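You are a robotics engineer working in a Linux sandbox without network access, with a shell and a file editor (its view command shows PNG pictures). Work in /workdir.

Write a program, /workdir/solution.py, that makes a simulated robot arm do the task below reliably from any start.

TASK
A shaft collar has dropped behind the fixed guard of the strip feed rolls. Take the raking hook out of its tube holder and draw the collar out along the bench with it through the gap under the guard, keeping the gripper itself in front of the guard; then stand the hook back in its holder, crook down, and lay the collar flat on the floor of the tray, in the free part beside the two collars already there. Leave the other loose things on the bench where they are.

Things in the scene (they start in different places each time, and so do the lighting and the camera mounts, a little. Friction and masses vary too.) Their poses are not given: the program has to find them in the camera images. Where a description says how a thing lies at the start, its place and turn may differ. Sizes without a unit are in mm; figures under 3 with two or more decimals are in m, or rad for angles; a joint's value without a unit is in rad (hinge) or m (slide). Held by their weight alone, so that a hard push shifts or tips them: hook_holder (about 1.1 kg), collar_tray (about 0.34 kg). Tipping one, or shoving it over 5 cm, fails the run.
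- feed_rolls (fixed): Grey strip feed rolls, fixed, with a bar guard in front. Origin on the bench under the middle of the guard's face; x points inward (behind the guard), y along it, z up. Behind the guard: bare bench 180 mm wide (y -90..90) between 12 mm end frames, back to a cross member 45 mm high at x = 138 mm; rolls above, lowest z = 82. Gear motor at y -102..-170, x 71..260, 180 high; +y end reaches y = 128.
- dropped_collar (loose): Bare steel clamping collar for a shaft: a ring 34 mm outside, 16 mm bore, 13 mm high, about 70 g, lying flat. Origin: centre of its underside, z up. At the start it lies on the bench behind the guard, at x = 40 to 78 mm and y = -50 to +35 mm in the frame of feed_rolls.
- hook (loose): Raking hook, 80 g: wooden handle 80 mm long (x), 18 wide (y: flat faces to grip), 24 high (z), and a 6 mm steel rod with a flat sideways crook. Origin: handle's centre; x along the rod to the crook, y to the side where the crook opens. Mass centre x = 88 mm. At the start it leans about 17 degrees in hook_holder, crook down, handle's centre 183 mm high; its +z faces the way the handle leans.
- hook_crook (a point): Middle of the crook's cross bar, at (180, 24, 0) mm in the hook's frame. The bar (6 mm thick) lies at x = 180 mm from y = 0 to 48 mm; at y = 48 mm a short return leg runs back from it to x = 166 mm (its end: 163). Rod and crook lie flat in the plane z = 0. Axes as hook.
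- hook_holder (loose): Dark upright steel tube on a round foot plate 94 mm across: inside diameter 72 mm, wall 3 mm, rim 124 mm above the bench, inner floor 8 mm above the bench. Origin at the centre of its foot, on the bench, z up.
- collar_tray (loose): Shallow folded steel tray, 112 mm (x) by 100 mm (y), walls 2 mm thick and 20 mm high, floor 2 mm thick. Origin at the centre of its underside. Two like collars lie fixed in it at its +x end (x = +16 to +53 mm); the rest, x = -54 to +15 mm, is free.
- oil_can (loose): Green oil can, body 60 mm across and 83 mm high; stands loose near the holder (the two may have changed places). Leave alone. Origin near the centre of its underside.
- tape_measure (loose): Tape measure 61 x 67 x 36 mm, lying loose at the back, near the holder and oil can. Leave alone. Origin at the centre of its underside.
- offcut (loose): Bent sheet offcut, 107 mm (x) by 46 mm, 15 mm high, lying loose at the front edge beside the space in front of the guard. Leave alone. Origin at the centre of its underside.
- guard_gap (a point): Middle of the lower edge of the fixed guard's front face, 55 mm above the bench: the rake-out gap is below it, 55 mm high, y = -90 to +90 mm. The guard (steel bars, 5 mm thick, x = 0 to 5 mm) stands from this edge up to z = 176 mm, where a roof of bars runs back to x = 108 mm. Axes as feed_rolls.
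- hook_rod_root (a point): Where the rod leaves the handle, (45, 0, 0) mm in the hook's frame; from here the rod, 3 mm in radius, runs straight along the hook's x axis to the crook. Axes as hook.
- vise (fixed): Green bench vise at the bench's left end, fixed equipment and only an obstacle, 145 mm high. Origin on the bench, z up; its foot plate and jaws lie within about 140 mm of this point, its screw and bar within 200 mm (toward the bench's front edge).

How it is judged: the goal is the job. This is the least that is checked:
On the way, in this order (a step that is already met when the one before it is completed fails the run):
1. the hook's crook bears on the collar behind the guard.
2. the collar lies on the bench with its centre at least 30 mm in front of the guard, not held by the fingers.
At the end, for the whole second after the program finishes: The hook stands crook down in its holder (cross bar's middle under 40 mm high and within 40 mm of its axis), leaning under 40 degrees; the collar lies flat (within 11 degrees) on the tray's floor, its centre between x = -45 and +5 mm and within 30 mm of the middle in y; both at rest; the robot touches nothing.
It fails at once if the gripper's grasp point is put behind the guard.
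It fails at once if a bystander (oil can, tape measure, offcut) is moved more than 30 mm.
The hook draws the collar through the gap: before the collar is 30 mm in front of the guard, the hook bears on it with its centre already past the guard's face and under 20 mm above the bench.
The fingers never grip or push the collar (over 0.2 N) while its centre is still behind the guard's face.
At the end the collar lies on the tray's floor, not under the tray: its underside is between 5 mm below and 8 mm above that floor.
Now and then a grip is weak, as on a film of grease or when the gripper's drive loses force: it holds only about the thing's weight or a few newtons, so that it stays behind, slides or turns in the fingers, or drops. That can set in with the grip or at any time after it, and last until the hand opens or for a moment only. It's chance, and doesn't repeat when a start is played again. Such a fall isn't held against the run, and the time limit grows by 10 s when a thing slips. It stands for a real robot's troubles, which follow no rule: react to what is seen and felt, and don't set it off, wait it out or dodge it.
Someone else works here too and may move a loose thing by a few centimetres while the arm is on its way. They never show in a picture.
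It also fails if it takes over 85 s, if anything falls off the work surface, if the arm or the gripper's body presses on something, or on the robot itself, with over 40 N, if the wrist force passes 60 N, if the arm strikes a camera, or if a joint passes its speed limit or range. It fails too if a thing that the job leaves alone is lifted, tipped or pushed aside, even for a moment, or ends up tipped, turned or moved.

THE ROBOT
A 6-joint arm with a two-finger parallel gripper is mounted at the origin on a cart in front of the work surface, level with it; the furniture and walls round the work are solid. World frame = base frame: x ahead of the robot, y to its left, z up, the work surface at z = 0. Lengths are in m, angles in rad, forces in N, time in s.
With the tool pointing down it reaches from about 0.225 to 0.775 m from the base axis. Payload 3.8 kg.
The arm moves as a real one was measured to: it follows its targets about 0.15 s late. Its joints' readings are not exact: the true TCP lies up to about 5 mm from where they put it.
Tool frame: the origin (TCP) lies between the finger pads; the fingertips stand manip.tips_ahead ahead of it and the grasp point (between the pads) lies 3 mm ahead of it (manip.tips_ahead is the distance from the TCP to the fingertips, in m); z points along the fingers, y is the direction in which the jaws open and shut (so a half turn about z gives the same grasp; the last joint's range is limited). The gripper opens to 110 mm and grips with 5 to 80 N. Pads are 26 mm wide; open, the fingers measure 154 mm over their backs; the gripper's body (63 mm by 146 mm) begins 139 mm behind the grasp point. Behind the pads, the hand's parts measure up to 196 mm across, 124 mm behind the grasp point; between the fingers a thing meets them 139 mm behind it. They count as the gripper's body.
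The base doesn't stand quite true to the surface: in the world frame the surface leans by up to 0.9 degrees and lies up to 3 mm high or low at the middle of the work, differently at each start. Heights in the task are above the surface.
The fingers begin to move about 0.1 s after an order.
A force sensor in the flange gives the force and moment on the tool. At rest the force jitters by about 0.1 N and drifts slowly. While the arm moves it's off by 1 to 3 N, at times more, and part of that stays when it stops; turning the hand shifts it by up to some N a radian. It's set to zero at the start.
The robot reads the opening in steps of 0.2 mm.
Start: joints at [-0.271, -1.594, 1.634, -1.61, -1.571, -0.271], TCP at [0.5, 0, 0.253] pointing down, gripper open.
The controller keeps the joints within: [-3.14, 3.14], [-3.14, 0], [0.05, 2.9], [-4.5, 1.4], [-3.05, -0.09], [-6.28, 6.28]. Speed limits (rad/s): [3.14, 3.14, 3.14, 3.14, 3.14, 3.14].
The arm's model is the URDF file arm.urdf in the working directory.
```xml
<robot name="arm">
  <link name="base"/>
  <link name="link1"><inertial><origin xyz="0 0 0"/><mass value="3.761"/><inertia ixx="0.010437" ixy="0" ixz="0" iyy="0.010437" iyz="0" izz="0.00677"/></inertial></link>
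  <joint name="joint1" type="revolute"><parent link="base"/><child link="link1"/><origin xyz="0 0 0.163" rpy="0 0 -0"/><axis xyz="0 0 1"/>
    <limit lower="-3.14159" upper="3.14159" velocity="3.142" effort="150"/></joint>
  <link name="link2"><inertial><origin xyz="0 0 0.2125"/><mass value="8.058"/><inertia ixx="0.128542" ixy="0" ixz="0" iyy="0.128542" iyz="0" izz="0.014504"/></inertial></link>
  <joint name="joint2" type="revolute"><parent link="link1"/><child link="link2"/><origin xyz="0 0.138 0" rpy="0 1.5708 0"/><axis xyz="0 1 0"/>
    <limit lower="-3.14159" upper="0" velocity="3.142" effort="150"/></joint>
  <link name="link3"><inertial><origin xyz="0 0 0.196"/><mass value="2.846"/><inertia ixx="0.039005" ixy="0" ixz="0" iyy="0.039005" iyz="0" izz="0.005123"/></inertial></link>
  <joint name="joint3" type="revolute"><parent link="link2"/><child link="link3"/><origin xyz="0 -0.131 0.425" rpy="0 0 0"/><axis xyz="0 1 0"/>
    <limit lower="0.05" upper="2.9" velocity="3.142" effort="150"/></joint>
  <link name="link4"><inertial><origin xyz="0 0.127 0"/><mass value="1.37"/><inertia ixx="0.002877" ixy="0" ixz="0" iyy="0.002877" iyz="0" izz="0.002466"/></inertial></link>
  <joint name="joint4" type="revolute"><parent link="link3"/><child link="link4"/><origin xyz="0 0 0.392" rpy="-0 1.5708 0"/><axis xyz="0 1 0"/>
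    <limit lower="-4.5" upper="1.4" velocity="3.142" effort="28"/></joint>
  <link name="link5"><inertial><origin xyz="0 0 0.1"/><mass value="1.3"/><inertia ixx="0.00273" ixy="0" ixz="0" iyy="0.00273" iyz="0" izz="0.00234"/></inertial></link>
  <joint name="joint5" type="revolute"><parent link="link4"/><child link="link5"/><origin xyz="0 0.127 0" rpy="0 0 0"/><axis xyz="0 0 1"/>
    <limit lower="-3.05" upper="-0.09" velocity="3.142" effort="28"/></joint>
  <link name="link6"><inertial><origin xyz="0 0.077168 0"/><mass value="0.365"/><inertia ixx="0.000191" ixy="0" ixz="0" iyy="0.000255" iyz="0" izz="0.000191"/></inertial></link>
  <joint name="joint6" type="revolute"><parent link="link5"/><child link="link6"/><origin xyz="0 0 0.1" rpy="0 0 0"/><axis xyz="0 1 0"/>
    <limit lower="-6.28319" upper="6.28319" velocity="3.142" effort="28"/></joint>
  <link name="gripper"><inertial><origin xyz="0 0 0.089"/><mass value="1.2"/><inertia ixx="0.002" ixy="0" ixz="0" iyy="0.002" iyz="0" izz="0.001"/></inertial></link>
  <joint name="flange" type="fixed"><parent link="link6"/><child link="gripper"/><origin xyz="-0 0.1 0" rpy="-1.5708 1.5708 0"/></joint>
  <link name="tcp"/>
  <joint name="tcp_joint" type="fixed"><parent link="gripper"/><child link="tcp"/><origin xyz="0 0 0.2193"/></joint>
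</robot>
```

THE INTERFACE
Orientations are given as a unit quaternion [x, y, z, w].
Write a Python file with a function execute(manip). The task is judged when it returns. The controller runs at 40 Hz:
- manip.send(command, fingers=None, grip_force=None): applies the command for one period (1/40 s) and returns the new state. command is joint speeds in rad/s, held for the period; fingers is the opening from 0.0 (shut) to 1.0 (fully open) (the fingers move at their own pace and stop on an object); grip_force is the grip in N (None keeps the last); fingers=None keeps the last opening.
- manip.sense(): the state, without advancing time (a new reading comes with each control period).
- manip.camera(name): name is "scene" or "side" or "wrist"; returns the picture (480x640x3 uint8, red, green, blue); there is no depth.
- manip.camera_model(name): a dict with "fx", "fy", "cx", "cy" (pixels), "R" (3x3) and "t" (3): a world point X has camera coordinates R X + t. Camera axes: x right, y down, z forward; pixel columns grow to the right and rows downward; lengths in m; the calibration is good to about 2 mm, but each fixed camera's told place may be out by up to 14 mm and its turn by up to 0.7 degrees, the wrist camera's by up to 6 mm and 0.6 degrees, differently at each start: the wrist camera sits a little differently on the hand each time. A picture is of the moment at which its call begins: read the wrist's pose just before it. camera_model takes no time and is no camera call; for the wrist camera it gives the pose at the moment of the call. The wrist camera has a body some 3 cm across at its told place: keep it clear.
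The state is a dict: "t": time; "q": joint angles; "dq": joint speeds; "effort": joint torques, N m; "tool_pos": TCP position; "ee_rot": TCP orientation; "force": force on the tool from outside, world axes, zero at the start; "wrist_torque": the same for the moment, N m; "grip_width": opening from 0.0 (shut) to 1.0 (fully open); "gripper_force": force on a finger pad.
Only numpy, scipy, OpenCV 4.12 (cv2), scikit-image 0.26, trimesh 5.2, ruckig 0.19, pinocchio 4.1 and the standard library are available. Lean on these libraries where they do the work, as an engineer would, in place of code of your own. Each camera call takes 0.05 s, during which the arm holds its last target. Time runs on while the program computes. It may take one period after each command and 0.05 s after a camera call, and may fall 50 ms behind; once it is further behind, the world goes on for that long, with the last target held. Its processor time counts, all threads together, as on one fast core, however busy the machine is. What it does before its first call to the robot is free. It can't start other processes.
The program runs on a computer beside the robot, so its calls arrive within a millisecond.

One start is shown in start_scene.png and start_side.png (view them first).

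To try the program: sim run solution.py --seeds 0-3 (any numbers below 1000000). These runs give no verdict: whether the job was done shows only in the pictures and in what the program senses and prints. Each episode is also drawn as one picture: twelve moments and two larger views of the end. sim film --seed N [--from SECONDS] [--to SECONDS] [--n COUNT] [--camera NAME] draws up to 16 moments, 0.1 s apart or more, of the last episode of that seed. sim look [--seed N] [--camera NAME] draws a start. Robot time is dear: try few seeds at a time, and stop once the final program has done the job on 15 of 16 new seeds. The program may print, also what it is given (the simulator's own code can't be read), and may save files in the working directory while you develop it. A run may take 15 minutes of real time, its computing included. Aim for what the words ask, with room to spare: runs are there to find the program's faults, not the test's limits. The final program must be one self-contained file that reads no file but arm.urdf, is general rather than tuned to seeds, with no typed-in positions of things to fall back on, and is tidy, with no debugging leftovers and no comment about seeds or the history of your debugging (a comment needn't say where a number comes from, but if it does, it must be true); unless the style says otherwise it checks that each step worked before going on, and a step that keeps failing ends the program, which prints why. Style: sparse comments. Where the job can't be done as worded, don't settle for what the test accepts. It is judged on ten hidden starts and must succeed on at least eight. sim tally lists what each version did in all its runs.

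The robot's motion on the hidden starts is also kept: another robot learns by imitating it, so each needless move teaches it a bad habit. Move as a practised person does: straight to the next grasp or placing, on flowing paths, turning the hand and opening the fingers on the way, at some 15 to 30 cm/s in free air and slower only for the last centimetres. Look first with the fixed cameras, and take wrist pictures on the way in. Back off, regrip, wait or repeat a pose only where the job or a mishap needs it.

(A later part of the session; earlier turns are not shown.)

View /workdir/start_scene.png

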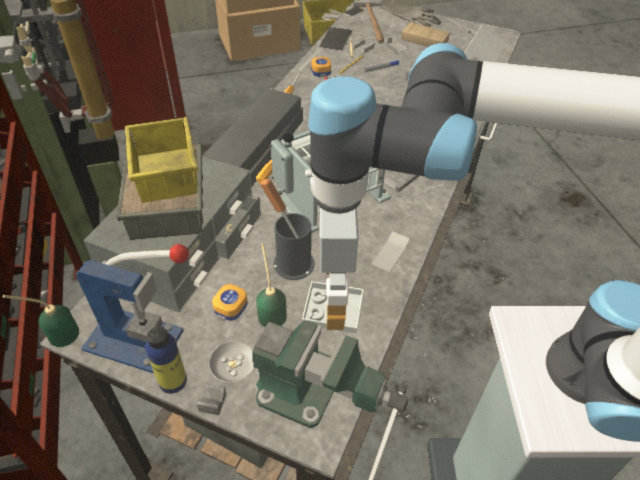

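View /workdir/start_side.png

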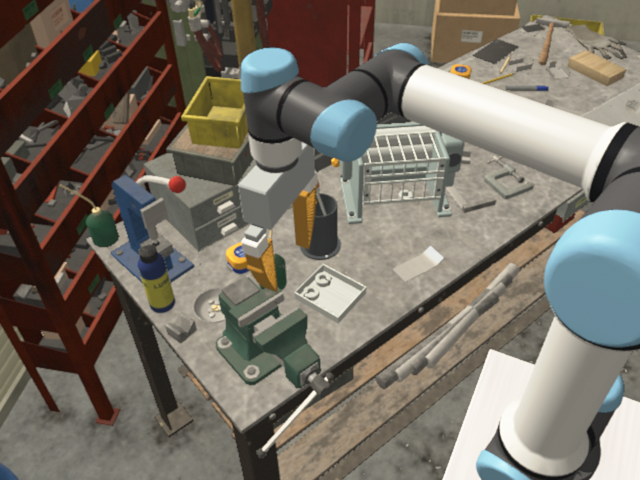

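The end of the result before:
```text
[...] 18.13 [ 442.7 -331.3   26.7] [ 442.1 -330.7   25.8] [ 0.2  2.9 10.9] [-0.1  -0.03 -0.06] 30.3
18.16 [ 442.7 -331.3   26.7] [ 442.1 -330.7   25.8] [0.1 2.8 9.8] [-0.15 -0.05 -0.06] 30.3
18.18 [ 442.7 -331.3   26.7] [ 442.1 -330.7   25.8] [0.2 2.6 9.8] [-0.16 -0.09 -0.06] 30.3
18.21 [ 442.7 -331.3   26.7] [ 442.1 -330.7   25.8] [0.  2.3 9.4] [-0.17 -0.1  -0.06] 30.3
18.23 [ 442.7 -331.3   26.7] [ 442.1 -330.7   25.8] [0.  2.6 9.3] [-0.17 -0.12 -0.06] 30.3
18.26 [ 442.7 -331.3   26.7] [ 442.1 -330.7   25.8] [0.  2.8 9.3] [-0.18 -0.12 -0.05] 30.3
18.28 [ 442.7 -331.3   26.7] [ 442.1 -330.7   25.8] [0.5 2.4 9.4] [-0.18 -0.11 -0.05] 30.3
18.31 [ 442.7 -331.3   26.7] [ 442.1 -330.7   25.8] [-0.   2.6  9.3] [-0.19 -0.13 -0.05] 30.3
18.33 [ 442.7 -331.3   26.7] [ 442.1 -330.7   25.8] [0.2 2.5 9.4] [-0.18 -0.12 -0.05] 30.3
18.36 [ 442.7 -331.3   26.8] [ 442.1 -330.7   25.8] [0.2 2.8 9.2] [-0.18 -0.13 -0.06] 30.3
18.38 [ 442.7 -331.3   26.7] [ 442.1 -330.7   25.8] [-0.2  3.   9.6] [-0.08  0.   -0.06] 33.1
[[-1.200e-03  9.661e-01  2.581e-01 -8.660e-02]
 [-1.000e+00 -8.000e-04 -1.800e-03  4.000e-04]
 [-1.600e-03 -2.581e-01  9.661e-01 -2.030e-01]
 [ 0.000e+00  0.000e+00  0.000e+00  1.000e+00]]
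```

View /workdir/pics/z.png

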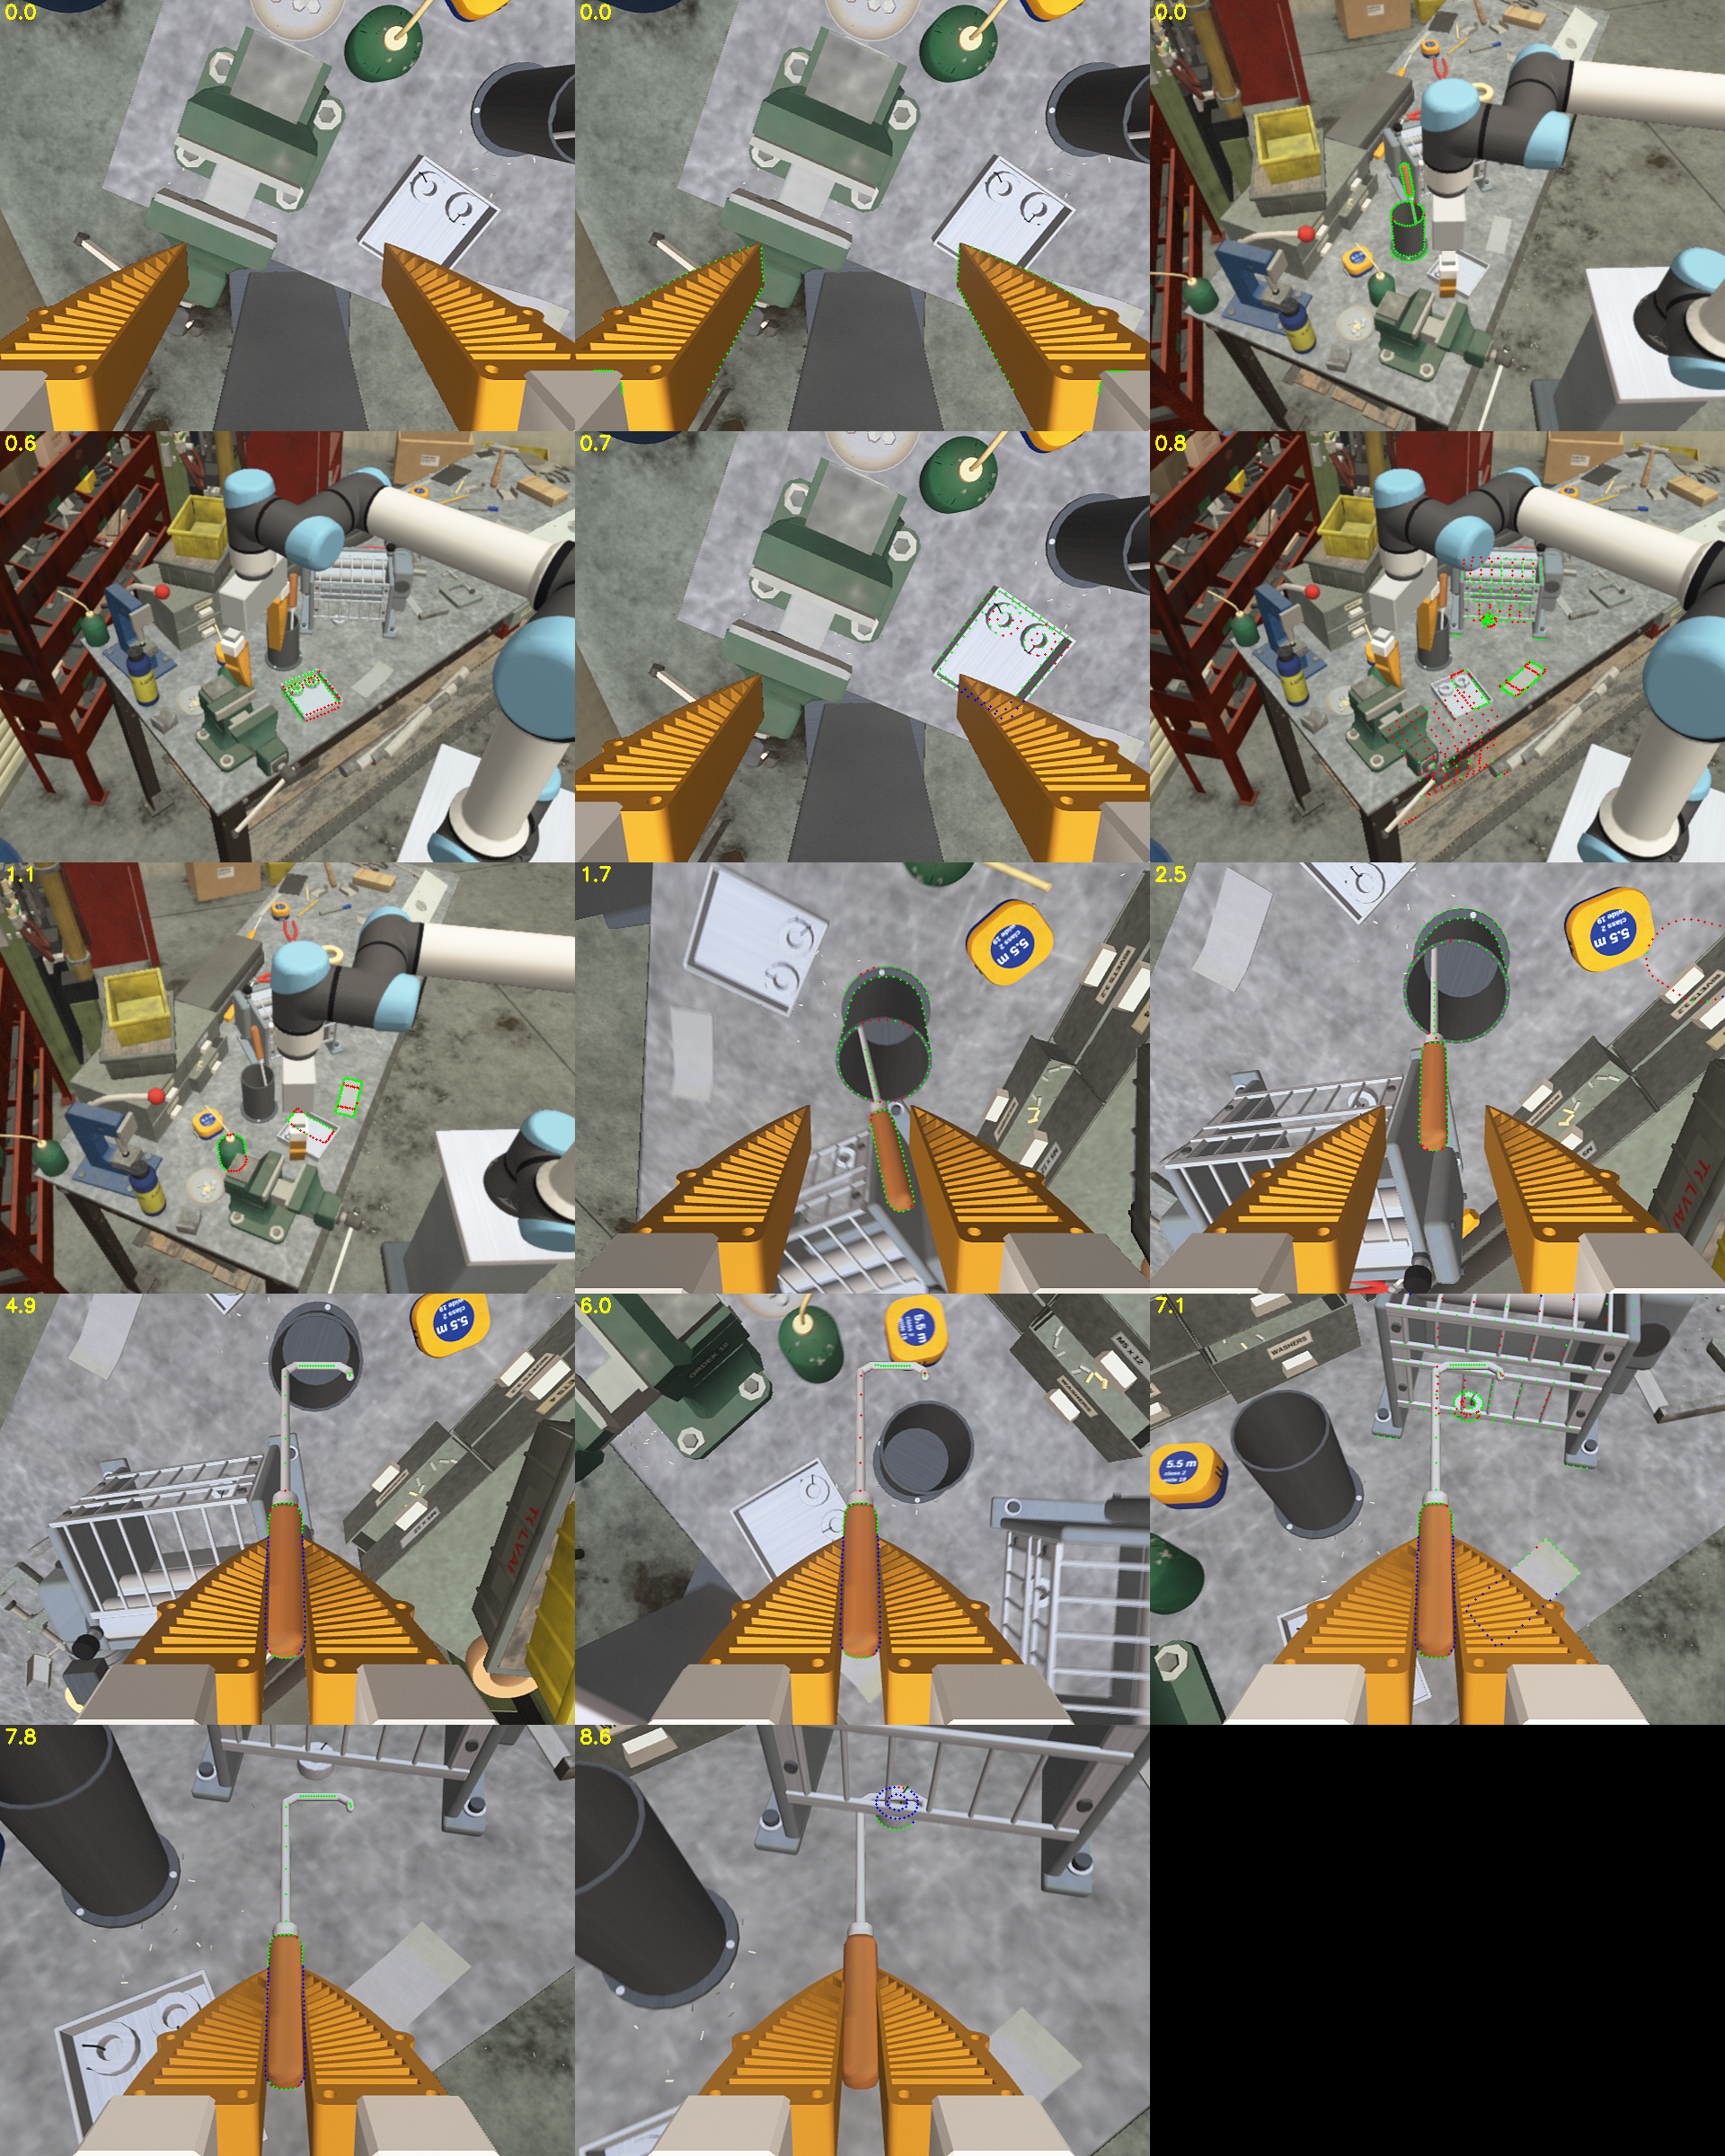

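```bash
cd /workdir/dev && cat lib.py | head -30; cat > t9.py <<'E'
from lib import *
import glob,os
for f in sorted(glob.glob('/workdir/data/run_*.pkl'),key=os.path.getmtime):
    L=pickle.load(open(f,'rb'))
    R=[x for x in L['fits'] if x[1]=='see_rolls']
    tc=[e for e in L['ev'] if e[2]=='take_collar']
    if not R or not tc or 'looks' not in L: continue
    R=R[-1]; T=R[2]
    lk=[l for l in L['looks'] if l[0]>tc[0][0]+0.3][0]
    v=View(lk[1],lk[2],lk[3]); tool=lk[3]@inv(L['mount'][0]); v.hide([apply(tool,s) for s in finger_solids(lk[4])])
    im,m,pose,blind,_=R[4][0]; v0=View(im,m,pose,blind)
    print(f[-10:-4],ps(T),'q%.2f'%R[3],'bench@-60 %.1f'%(apply(T,(-.06,0,0))[2]*1e3), 'holder',[round(x[2][2,3]*1e3,1) for x in L['fits'] if x[1]=='find_holder'][1:])
    for name,vv in (('far',v0),('near',v)):
        o=[]
        for dz in (-6,0,6):
            r=fit(rolls_shape,frame(dz*MM*EZ)@T,(5,5,5,.5,.5,1),[vv],(14,8,4,2) if name=='near' else (6,3,2,2))
            o.append('%.1f q%.2f v%.2f'%(apply(r[0],(-.06,0,0))[2]*1e3,r[1],r[2]))
        print('    ',name,' | '.join(o))
E
OMP_NUM_THREADS=1 python t9.py
```

```text
from c import *
import time
exec(open("/workdir/solution.py").read())
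def hand(s): return frame(s['tool_pos'],Ro.from_quat(s['ee_rot']).as_matrix())
def starts(): return [pickle.load(open(f,'rb')) for f in sorted(glob.glob('/workdir/data/start_*'))]
def mount_of(d):
    m,img=d['wrist']; return calibrate_wrist(img,m,inv(hand(d['s']))@told_pose(m),110*d['s']['grip_width'])
def wrist(d,M):
    v=View(d['wrist'][1],d['wrist'][0],hand(d['s'])@M); v.hide([apply(hand(d['s']),f) for f in finger_solids(110*d['s']['grip_width'])]); return v
def fixed(d,n): return View(d[n][1],d[n][0],told_pose(d[n][0]))
def draw(v,items,k=2,crop=None):
    im=cv2.resize(v.image[...,::-1],None,fx=k,fy=k,interpolation=cv2.INTER_CUBIC)
    for shape,T in items:
        rows=shape(apply(inv(T),v.eye)); px,n,off,found,vis=match_edges(rows,T,v,2)
        for p,f,o,s in zip(px,found,off,vis):
            if abs(p).max()<3000: cv2.circle(im,tuple(np.round((p+.5)*k-.5).astype(int)),1,(0,255,0) if f and abs(o)<1 else (0,0,255) if s else (255,0,0),-1)
    if crop: x,y,w,h=crop; im=im[y*k:(y+h)*k,x*k:(x+w)*k]
    return im
def sheet(ims,n,name='z'):
    ims=list(ims)
    while len(ims)%n: ims.append(ims[0]*0)
    cv2.imwrite(f'/workdir/pics/{name}.png',np.vstack([np.hstack(ims[i:i+n]) for i in range(0,len(ims),n)]))
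def ps(T): return '(%4.0f %4.0f %4.1f %4.0f)'%(*T[:3,3]*1e3,np.degrees(azimuth(T[:,0])))
0.5258 ( 442 -407 -2.3  -61) q1.00 bench@-60 -3.1 holder [np.float64(-1.0), np.float64(-1.1), np.float64(-0.8), np.float64(-0.7)]
     far -3.7 q0.96 v0.62 | -3.3 q0.99 v0.62 | -2.8 q0.99 v0.62
     near -3.7 q0.72 v0.74 | -3.7 q0.72 v0.74 | -3.4 q0.68 v0.74
0.5190 ( 454 -372 -0.3  -70) q0.93 bench@-60 -0.7 holder [np.float64(-0.1), np.float64(0.6), np.float64(-0.1), np.float64(-0.5)]
     far -1.6 q0.90 v0.59 | -0.6 q0.91 v0.59 | 0.2 q0.89 v0.59
     near -2.0 q0.41 v0.74 | -2.0 q0.41 v0.74 | -2.0 q0.42 v0.74
0.5318 ( 459 -338  1.3  -69) q0.78 bench@-60 1.2 holder [np.float64(1.6), np.float64(1.8), np.float64(2.2), np.float64(1.7)]
     far 0.1 q0.78 v0.58 | 1.5 q0.79 v0.58 | 3.3 q0.85 v0.58
     near 1.0 q0.25 v0.74 | 4.9 q0.34 v0.74 | 4.9 q0.37 v0.74
0.5573 ( 423 -362  3.2  -54) q0.93 bench@-60 2.9 holder [np.float64(-0.3), np.float64(-0.4), np.float64(-0.7), np.float64(-0.9), np.float64(-0.4), np.float64(-0.7), np.float64(-1.2), np.float64(-0.5), np.float64(-0.2), np.float64(-0.3)]
     far 3.0 q0.95 v0.65 | 3.4 q0.94 v0.65 | 3.7 q0.94 v0.65
     near 1.5 q0.62 v0.67 | 1.6 q0.58 v0.67 | 1.7 q0.56 v0.67
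0.5248 ( 468 -391  1.2  -67) q0.98 bench@-60 0.8 holder [np.float64(0.9), np.float64(1.2), np.float64(1.3), np.float64(1.3), np.float64(1.2), np.float64(1.2), np.float64(1.5), np.float64(1.4)]
     far 0.6 q0.97 v0.62 | 1.0 q0.98 v0.62 | 1.4 q0.98 v0.62
     near 0.0 q0.75 v0.73 | 0.0 q0.74 v0.73 | 0.1 q0.74 v0.73
0.5527 ( 459 -368 -0.6  -66) q0.86 bench@-60 -0.9 holder [np.float64(-0.0), np.float64(-0.1), np.float64(0.0), np.float64(-0.8)]
     far -1.1 q0.86 v0.91 | -0.9 q0.86 v0.91 | -0.7 q0.87 v0.91
     near -2.0 q0.79 v0.68 | -1.8 q0.78 v0.68 | -1.1 q0.77 v0.68
0.5423 ( 440 -354  2.9  -57) q0.98 bench@-60 2.1 holder [np.float64(-1.4), np.float64(-1.1), np.float64(-1.3), np.float64(-1.7), np.float64(-2.2)]
     far 1.7 q0.98 v0.62 | 2.2 q0.98 v0.62 | 2.7 q0.98 v0.62
     near 0.3 q0.30 v0.74 | 0.3 q0.34 v0.74 | 0.9 q0.20 v0.74
0.5265 ( 461 -374  2.9  -68) q0.97 bench@-60 2.6 holder [np.float64(0.1), np.float64(0.4), np.float64(0.8), np.float64(0.6)]
     far 2.6 q0.99 v0.62 | 3.2 q0.99 v0.62 | 3.7 q0.99 v0.62
     near 1.7 q0.58 v0.76 | 1.7 q0.58 v0.76 | 1.7 q0.61 v0.76
0.5138 ( 466 -402  0.0  -58) q0.85 bench@-60 -0.4 holder [np.float64(-2.0), np.float64(-2.5), np.float64(-3.5), np.float64(-3.6)]
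     far -1.2 q0.82 v0.62 | 0.0 q0.86 v0.62 | 1.6 q0.90 v0.62
     near 3.4 q0.45 v0.72 | 3.8 q0.47 v0.72 | 3.9 q0.47 v0.72
0.5114 ( 400 -341 -4.5  -70) q0.71 bench@-60 -5.0 holder [np.float64(-2.7), np.float64(-2.7), np.float64(-3.2), np.float64(-3.6)]
     far -6.7 q0.75 v0.68 | -5.7 q0.75 v0.68 | -2.8 q0.75 v0.68
     near -3.8 q0.50 v0.70 | -3.6 q0.50 v0.70 | -3.5 q0.50 v0.70
0.5322 ( 419 -332 -0.0  -59) q0.89 bench@-60 -0.4 holder [np.float64(-1.6), np.float64(-1.7), np.float64(-1.5), np.float64(-1.6)]
     far -0.7 q0.89 v0.64 | -0.2 q0.89 v0.64 | 0.2 q0.88 v0.64
     near -3.3 q0.43 v0.73 | -3.2 q0.41 v0.73 | -3.1 q0.42 v0.73
0.5440 ( 478 -368 -0.8  -58) q0.86 bench@-60 -1.6 holder [np.float64(0.9), np.float64(2.1), np.float64(2.0), np.float64(2.3)]
     far -3.5 q0.82 v0.60 | -0.3 q0.95 v0.61 | 1.6 q0.91 v0.61
     near -2.7 q0.44 v0.71 | -2.2 q0.44 v0.71 | 2.7 q0.48 v0.71
0.5317 ( 466 -387 -1.8  -67) q0.78 bench@-60 -2.1 holder [np.float64(1.0), np.float64(1.9), np.float64(2.6), np.float64(1.4)]
     far -2.7 q0.80 v0.64 | -2.1 q0.77 v0.64 | -0.8 q0.81 v0.64
     near 5.0 q0.31 v0.74 | 5.2 q0.34 v0.74 | 5.2 q0.35 v0.74
0.5313 ( 452 -382 -1.4  -61) q0.99 bench@-60 -2.0 holder [np.float64(-2.1), np.float64(-2.2), np.float64(-2.9), np.float64(-2.6), np.float64(-2.9), np.float64(-3.0), np.float64(-1.9), np.float64(-2.5)]
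     far -2.7 q0.99 v0.63 | -2.0 q0.99 v0.63 | -1.4 q0.99 v0.62
     near -3.2 q0.47 v0.74 | -3.6 q0.41 v0.74 | -3.1 q0.32 v0.74
```

```bash
cd /workdir/dev && cat > t10.py <<'E'
from lib import *
import glob,os
D=[]
for f in sorted(glob.glob('/workdir/data/run_*.pkl'),key=os.path.getmtime):
    L=pickle.load(open(f,'rb'))
    R=[x for x in L['fits'] if x[1]=='see_rolls']
    tc=[e for e in L['ev'] if e[2]=='take_collar']
    if not R or not tc or 'looks' not in L: continue
    R=R[-1]; T=R[2]
    lk=[l for l in L['looks'] if l[0]>tc[0][0]+0.3][0]
    v=View(lk[1],lk[2],lk[3]); tool=lk[3]@inv(L['mount'][0]); v.hide([apply(tool,s) for s in finger_solids(lk[4])])
    im,m,pose,blind,_=R[4][0]
    D.append((f[-10:-4],T,(im,m,pose,blind),(v.image,v.model,v.pose,v.blind)))
pickle.dump(D,open('/workdir/data/rolls.pk','wb'))
out=[]
for k,T,a,b in D:
    far,near=View(*a),View(*b); o=[]
    rs=[fit(rolls_shape,frame(d*MM*unit(far.eye-apply(T,(0,0,.12))))@T,(8,8,8,.5,.5,2),[far],(4,3,3,2,2,2,2,2)) for d in (-12,-6,0,6,12)]
    print(k,' | '.join('%.1f q%.2f'%(apply(r[0],(-.06,0,0))[2]*1e3,r[1]) for r in rs))
    if k in('0.5317','0.5190'):
        r=max(rs,key=lambda r:r[1]); n=fit(rolls_shape,r[0],(5,5,5,.5,.5,1),[near],(14,8,4,2))
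        out+=[draw(far,[(rolls_shape,r[0])],3,(200,0,320,240)),cv2.resize(draw(near,[(rolls_shape,n[0])],2),(960,720))]
sheet(out,2)
E
OMP_NUM_THREADS=1 python t10.py
```

View /workdir/pics/z.png

```text
0.5258 -3.8 q0.95 | -3.5 q0.95 | -3.3 q0.97 | -3.0 q0.99 | -2.8 q1.00
0.5190 -1.8 q0.88 | -0.9 q0.92 | -0.3 q0.92 | 0.2 q0.91 | 0.6 q0.91
0.5318 -0.3 q0.77 | 0.7 q0.78 | 1.6 q0.80 | 3.0 q0.83 | 4.1 q0.87
0.5573 3.0 q0.95 | 3.2 q0.95 | 3.4 q0.94 | 3.7 q0.94 | 3.8 q0.94
0.5248 0.6 q0.95 | 0.8 q0.96 | 1.1 q0.97 | 1.2 q0.97 | 1.5 q0.98
0.5527 -1.2 q0.86 | -1.1 q0.86 | -0.9 q0.86 | -0.7 q0.86 | -0.6 q0.87
0.5423 1.8 q0.98 | 2.0 q0.98 | 2.2 q0.98 | 2.5 q0.98 | 2.7 q0.98
0.5265 2.7 q0.97 | 3.0 q0.99 | 3.3 q0.99 | 3.6 q0.99 | 3.9 q0.99
0.5138 -1.3 q0.80 | -0.6 q0.85 | 0.3 q0.88 | 1.5 q0.90 | 2.4 q0.96
0.5114 -6.7 q0.75 | -6.3 q0.75 | -5.8 q0.75 | -3.1 q0.75 | -2.2 q0.69
0.5322 -0.7 q0.89 | -0.4 q0.89 | -0.2 q0.89 | -0.0 q0.89 | 0.2 q0.89
0.5440 -3.7 q0.81 | -2.1 q0.88 | 0.7 q0.97 | 1.6 q0.93 | 2.2 q0.86
0.5317 -2.7 q0.80 | -2.4 q0.79 | -2.1 q0.78 | -1.8 q0.78 | -0.2 q0.82
0.5313 -2.8 q0.99 | -2.4 q0.99 | -2.0 q0.99 | -1.6 q0.99 | -1.3 q0.99
```

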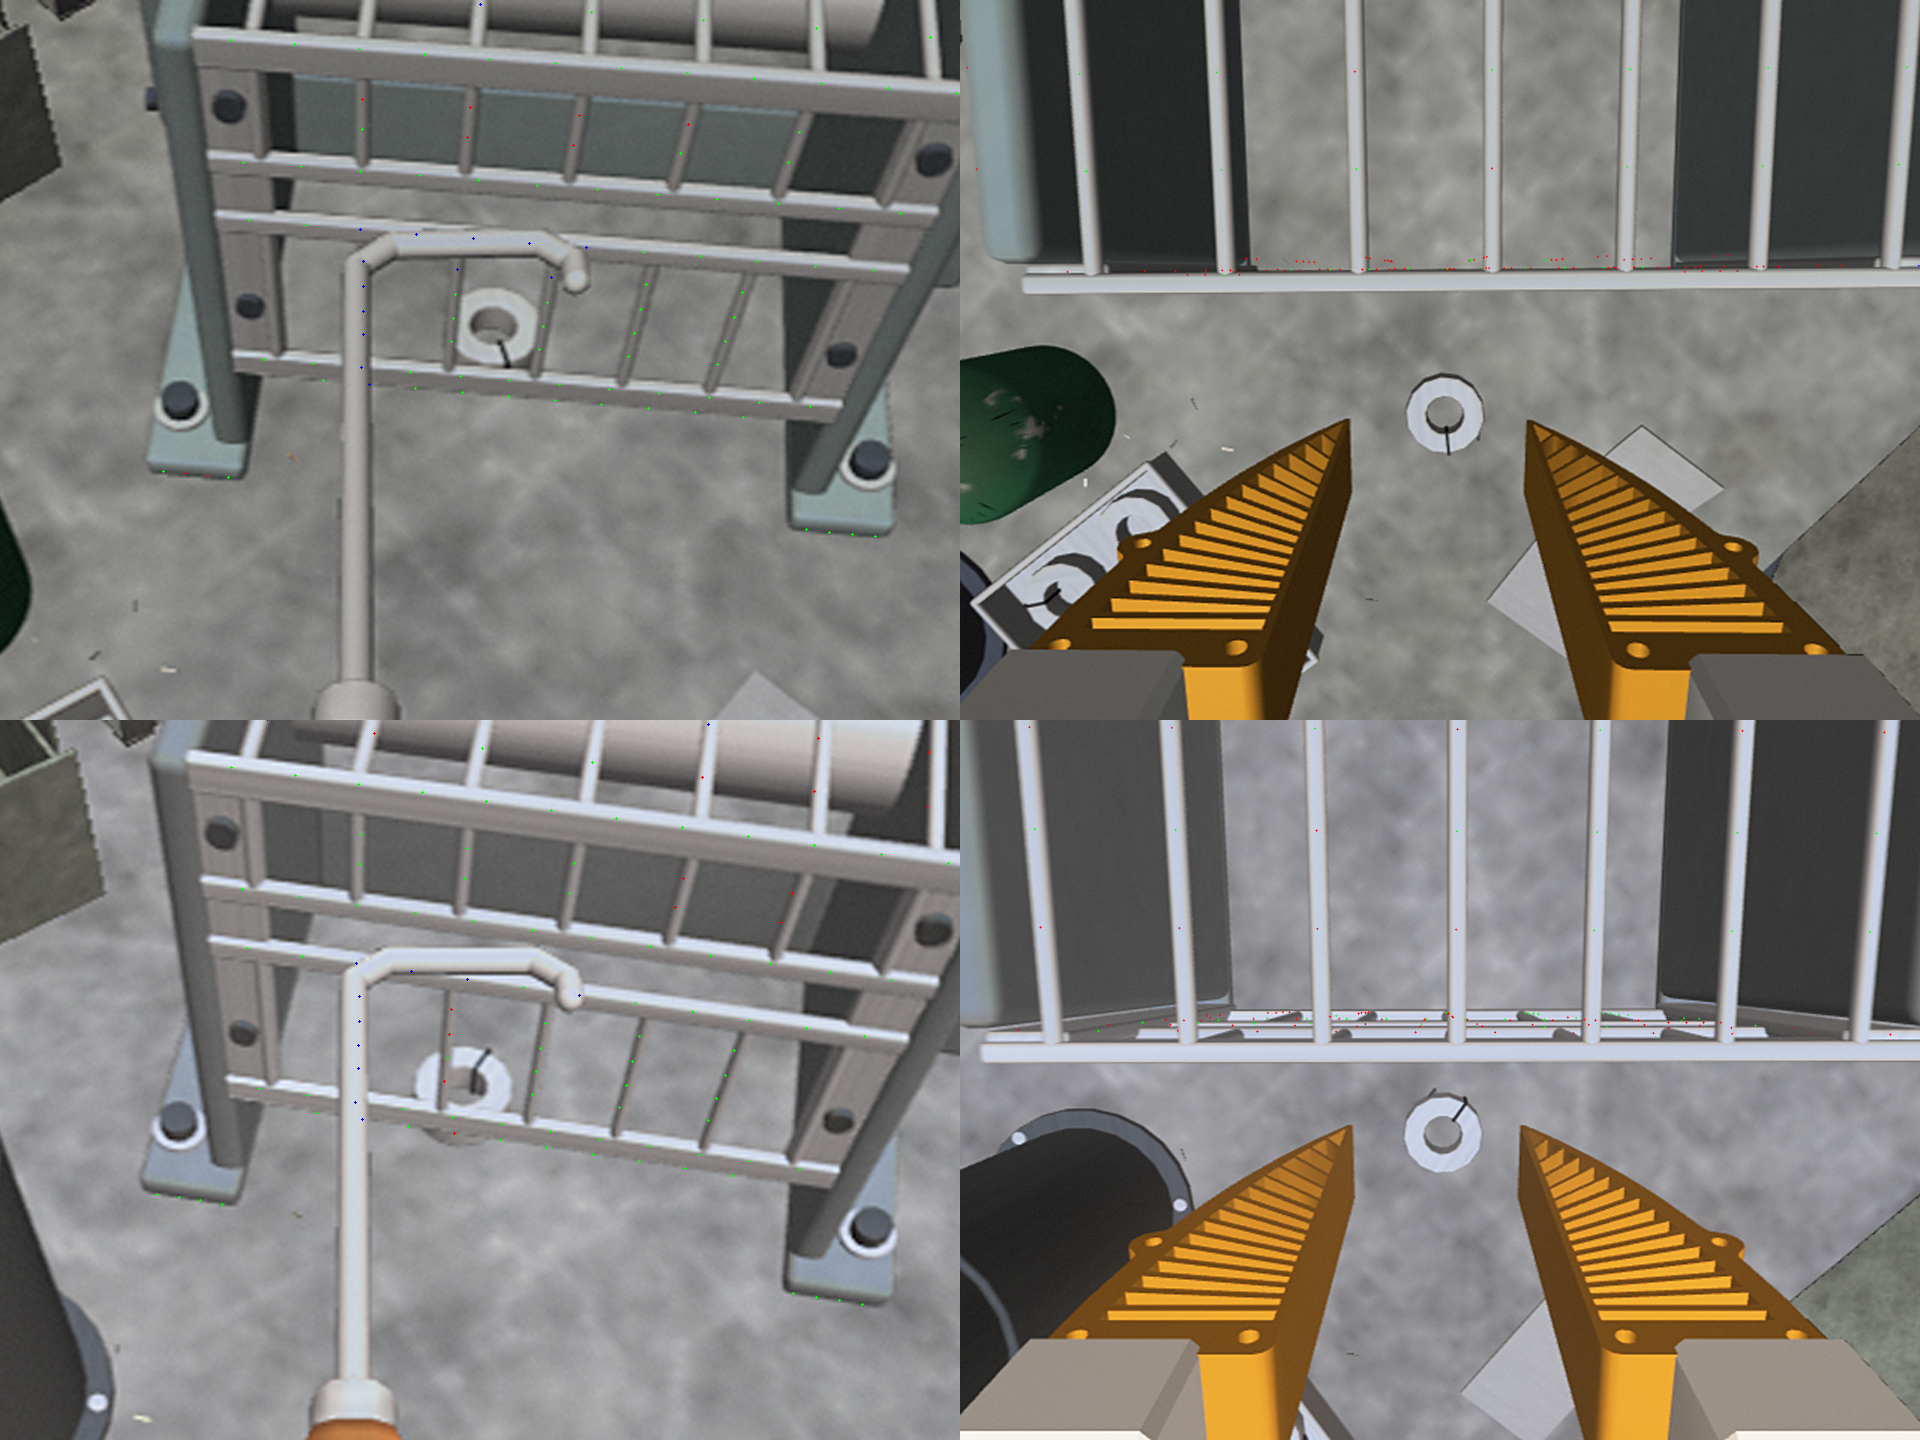

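```bash
cd /workdir/dev && cat > t11.py <<'E'
from lib import *
D=pickle.load(open('/workdir/data/rolls.pk','rb'))
ROOF=np.vstack([line((10,y,174),(50,y,174),6,radius=2) for y in GUARD_BARS])
for k,T,a,b in D:
    far,near=View(*a),View(*b)
    rs=[fit(rolls_shape,frame(d*MM*unit(far.eye-apply(T,(0,0,.12))))@T,(8,8,8,.5,.5,2),[far],(3,2,2)) for d in (-21,-14,-7,0,7,14,21)]
    ns=[fit(lambda e:ROOF,frame(d*MM*EZ)@T,(3,5,5,.1,.1,1),[near],(20,10,4,2)) for d in (-4,0,4)]
    print(k,' | '.join('%4.1f q%.2f'%(apply(r[0],(-.06,0,0))[2]*1e3,r[1]) for r in rs),'  near',' | '.join('%4.1f q%.2f v%.1f'%(apply(r[0],(-.06,0,0))[2]*1e3,r[1],r[2]) for r in ns), np.round(T[2,:2]/DEG,2))
E
OMP_NUM_THREADS=1 python t11.py
```

```text
0.5258 -4.3 q0.95 | -3.9 q0.95 | -3.6 q0.95 | -3.3 q0.98 | -3.0 q1.00 | -2.7 q1.00 | -2.3 q1.00   near -4.6 q0.74 v0.8 | -4.6 q0.73 v0.8 | -4.6 q0.79 v0.8 [0.77 0.31]
0.5190 -3.0 q0.83 | -2.0 q0.88 | -1.2 q0.89 | -0.8 q0.89 | -0.1 q0.90 |  1.0 q0.92 |  2.3 q0.77   near -2.7 q0.86 v1.0 | -2.7 q0.86 v1.0 | -2.6 q0.86 v1.0 [ 0.38 -0.1 ]
0.5318 -1.0 q0.76 | -0.5 q0.77 |  0.5 q0.78 |  1.7 q0.80 |  3.2 q0.85 |  4.5 q0.87 |  5.6 q0.82   near  4.9 q0.74 v0.8 |  4.9 q0.74 v0.8 |  4.9 q0.77 v0.8 [ 0.1 -0.2]
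0.5573  2.3 q0.96 |  3.0 q0.95 |  3.2 q0.94 |  3.4 q0.94 |  3.6 q0.95 |  3.9 q0.95 |  4.6 q0.93   near  1.8 q0.85 v0.6 |  1.8 q0.85 v0.6 |  1.9 q0.88 v0.6 [ 0.27 -0.69]
0.5248  0.3 q0.94 |  0.5 q0.93 |  0.8 q0.97 |  1.1 q0.98 |  1.3 q0.97 |  1.6 q0.98 |  1.9 q0.97   near -0.8 q0.79 v0.9 | -0.8 q0.76 v0.9 | -0.8 q0.76 v0.9 [0.4  0.08]
0.5527 -1.5 q0.85 | -1.3 q0.86 | -1.1 q0.86 | -0.9 q0.86 | -0.7 q0.87 | -0.5 q0.87 | -0.3 q0.86   near -2.5 q0.88 v0.4 | -2.2 q0.71 v0.4 | -2.1 q0.82 v0.4 [ 0.23 -0.06]
0.5423  1.2 q0.98 |  1.7 q0.98 |  2.0 q0.98 |  2.2 q0.98 |  2.5 q0.98 |  2.8 q0.98 |  3.2 q0.98   near -0.3 q0.71 v1.0 | -0.3 q0.69 v1.0 | -0.3 q0.67 v1.0 [ 0.77 -0.59]
0.5265  2.0 q0.95 |  2.5 q0.95 |  3.0 q0.99 |  3.3 q0.99 |  3.6 q0.99 |  4.0 q0.99 |  4.5 q0.98   near  1.7 q0.91 v0.8 |  1.7 q0.91 v0.8 |  1.7 q0.91 v0.8 [ 0.26 -0.36]
0.5138 -2.1 q0.77 | -1.4 q0.78 | -0.7 q0.84 |  0.5 q0.87 |  1.8 q0.92 |  2.8 q0.95 |  3.5 q0.89   near  1.1 q0.78 v0.9 |  1.1 q0.75 v0.9 |  1.1 q0.72 v0.9 [ 0.38 -0.2 ]
0.5114 -7.3 q0.75 | -7.0 q0.73 | -6.5 q0.74 | -5.8 q0.75 | -3.4 q0.76 | -2.2 q0.72 | -1.6 q0.65   near -3.9 q0.93 v0.6 | -3.8 q0.93 v0.6 | -3.7 q0.93 v0.6 [0.48 0.02]
0.5322 -2.9 q0.80 | -1.9 q0.84 | -0.5 q0.88 | -0.2 q0.89 |  0.0 q0.88 |  0.3 q0.88 |  0.8 q0.90   near -1.6 q0.96 v0.6 | -1.6 q0.96 v0.6 | -1.5 q0.96 v0.6 [ 0.37 -0.21]
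0.5440 -5.3 q0.80 | -4.6 q0.80 | -1.7 q0.86 |  0.7 q0.95 |  1.7 q0.91 |  2.4 q0.86 |  2.7 q0.84   near  0.8 q0.58 v0.7 |  0.8 q0.58 v0.7 |  0.8 q0.58 v0.7 [0.71 0.19]
0.5317 -3.4 q0.79 | -2.8 q0.79 | -2.4 q0.80 | -2.1 q0.78 | -1.3 q0.80 |  2.4 q0.75 |  3.6 q0.74   near  3.4 q0.79 v1.0 |  3.4 q0.79 v1.0 |  3.4 q0.79 v1.0 [0.26 0.01]
0.5313 -3.7 q0.98 | -3.0 q0.99 | -2.4 q0.99 | -2.0 q0.99 | -1.6 q0.99 | -1.1 q0.99 | -0.7 q1.00   near -4.2 q0.76 v1.0 | -4.2 q0.76 v1.0 | -4.2 q0.78 v1.0 [0.56 0.14]
```

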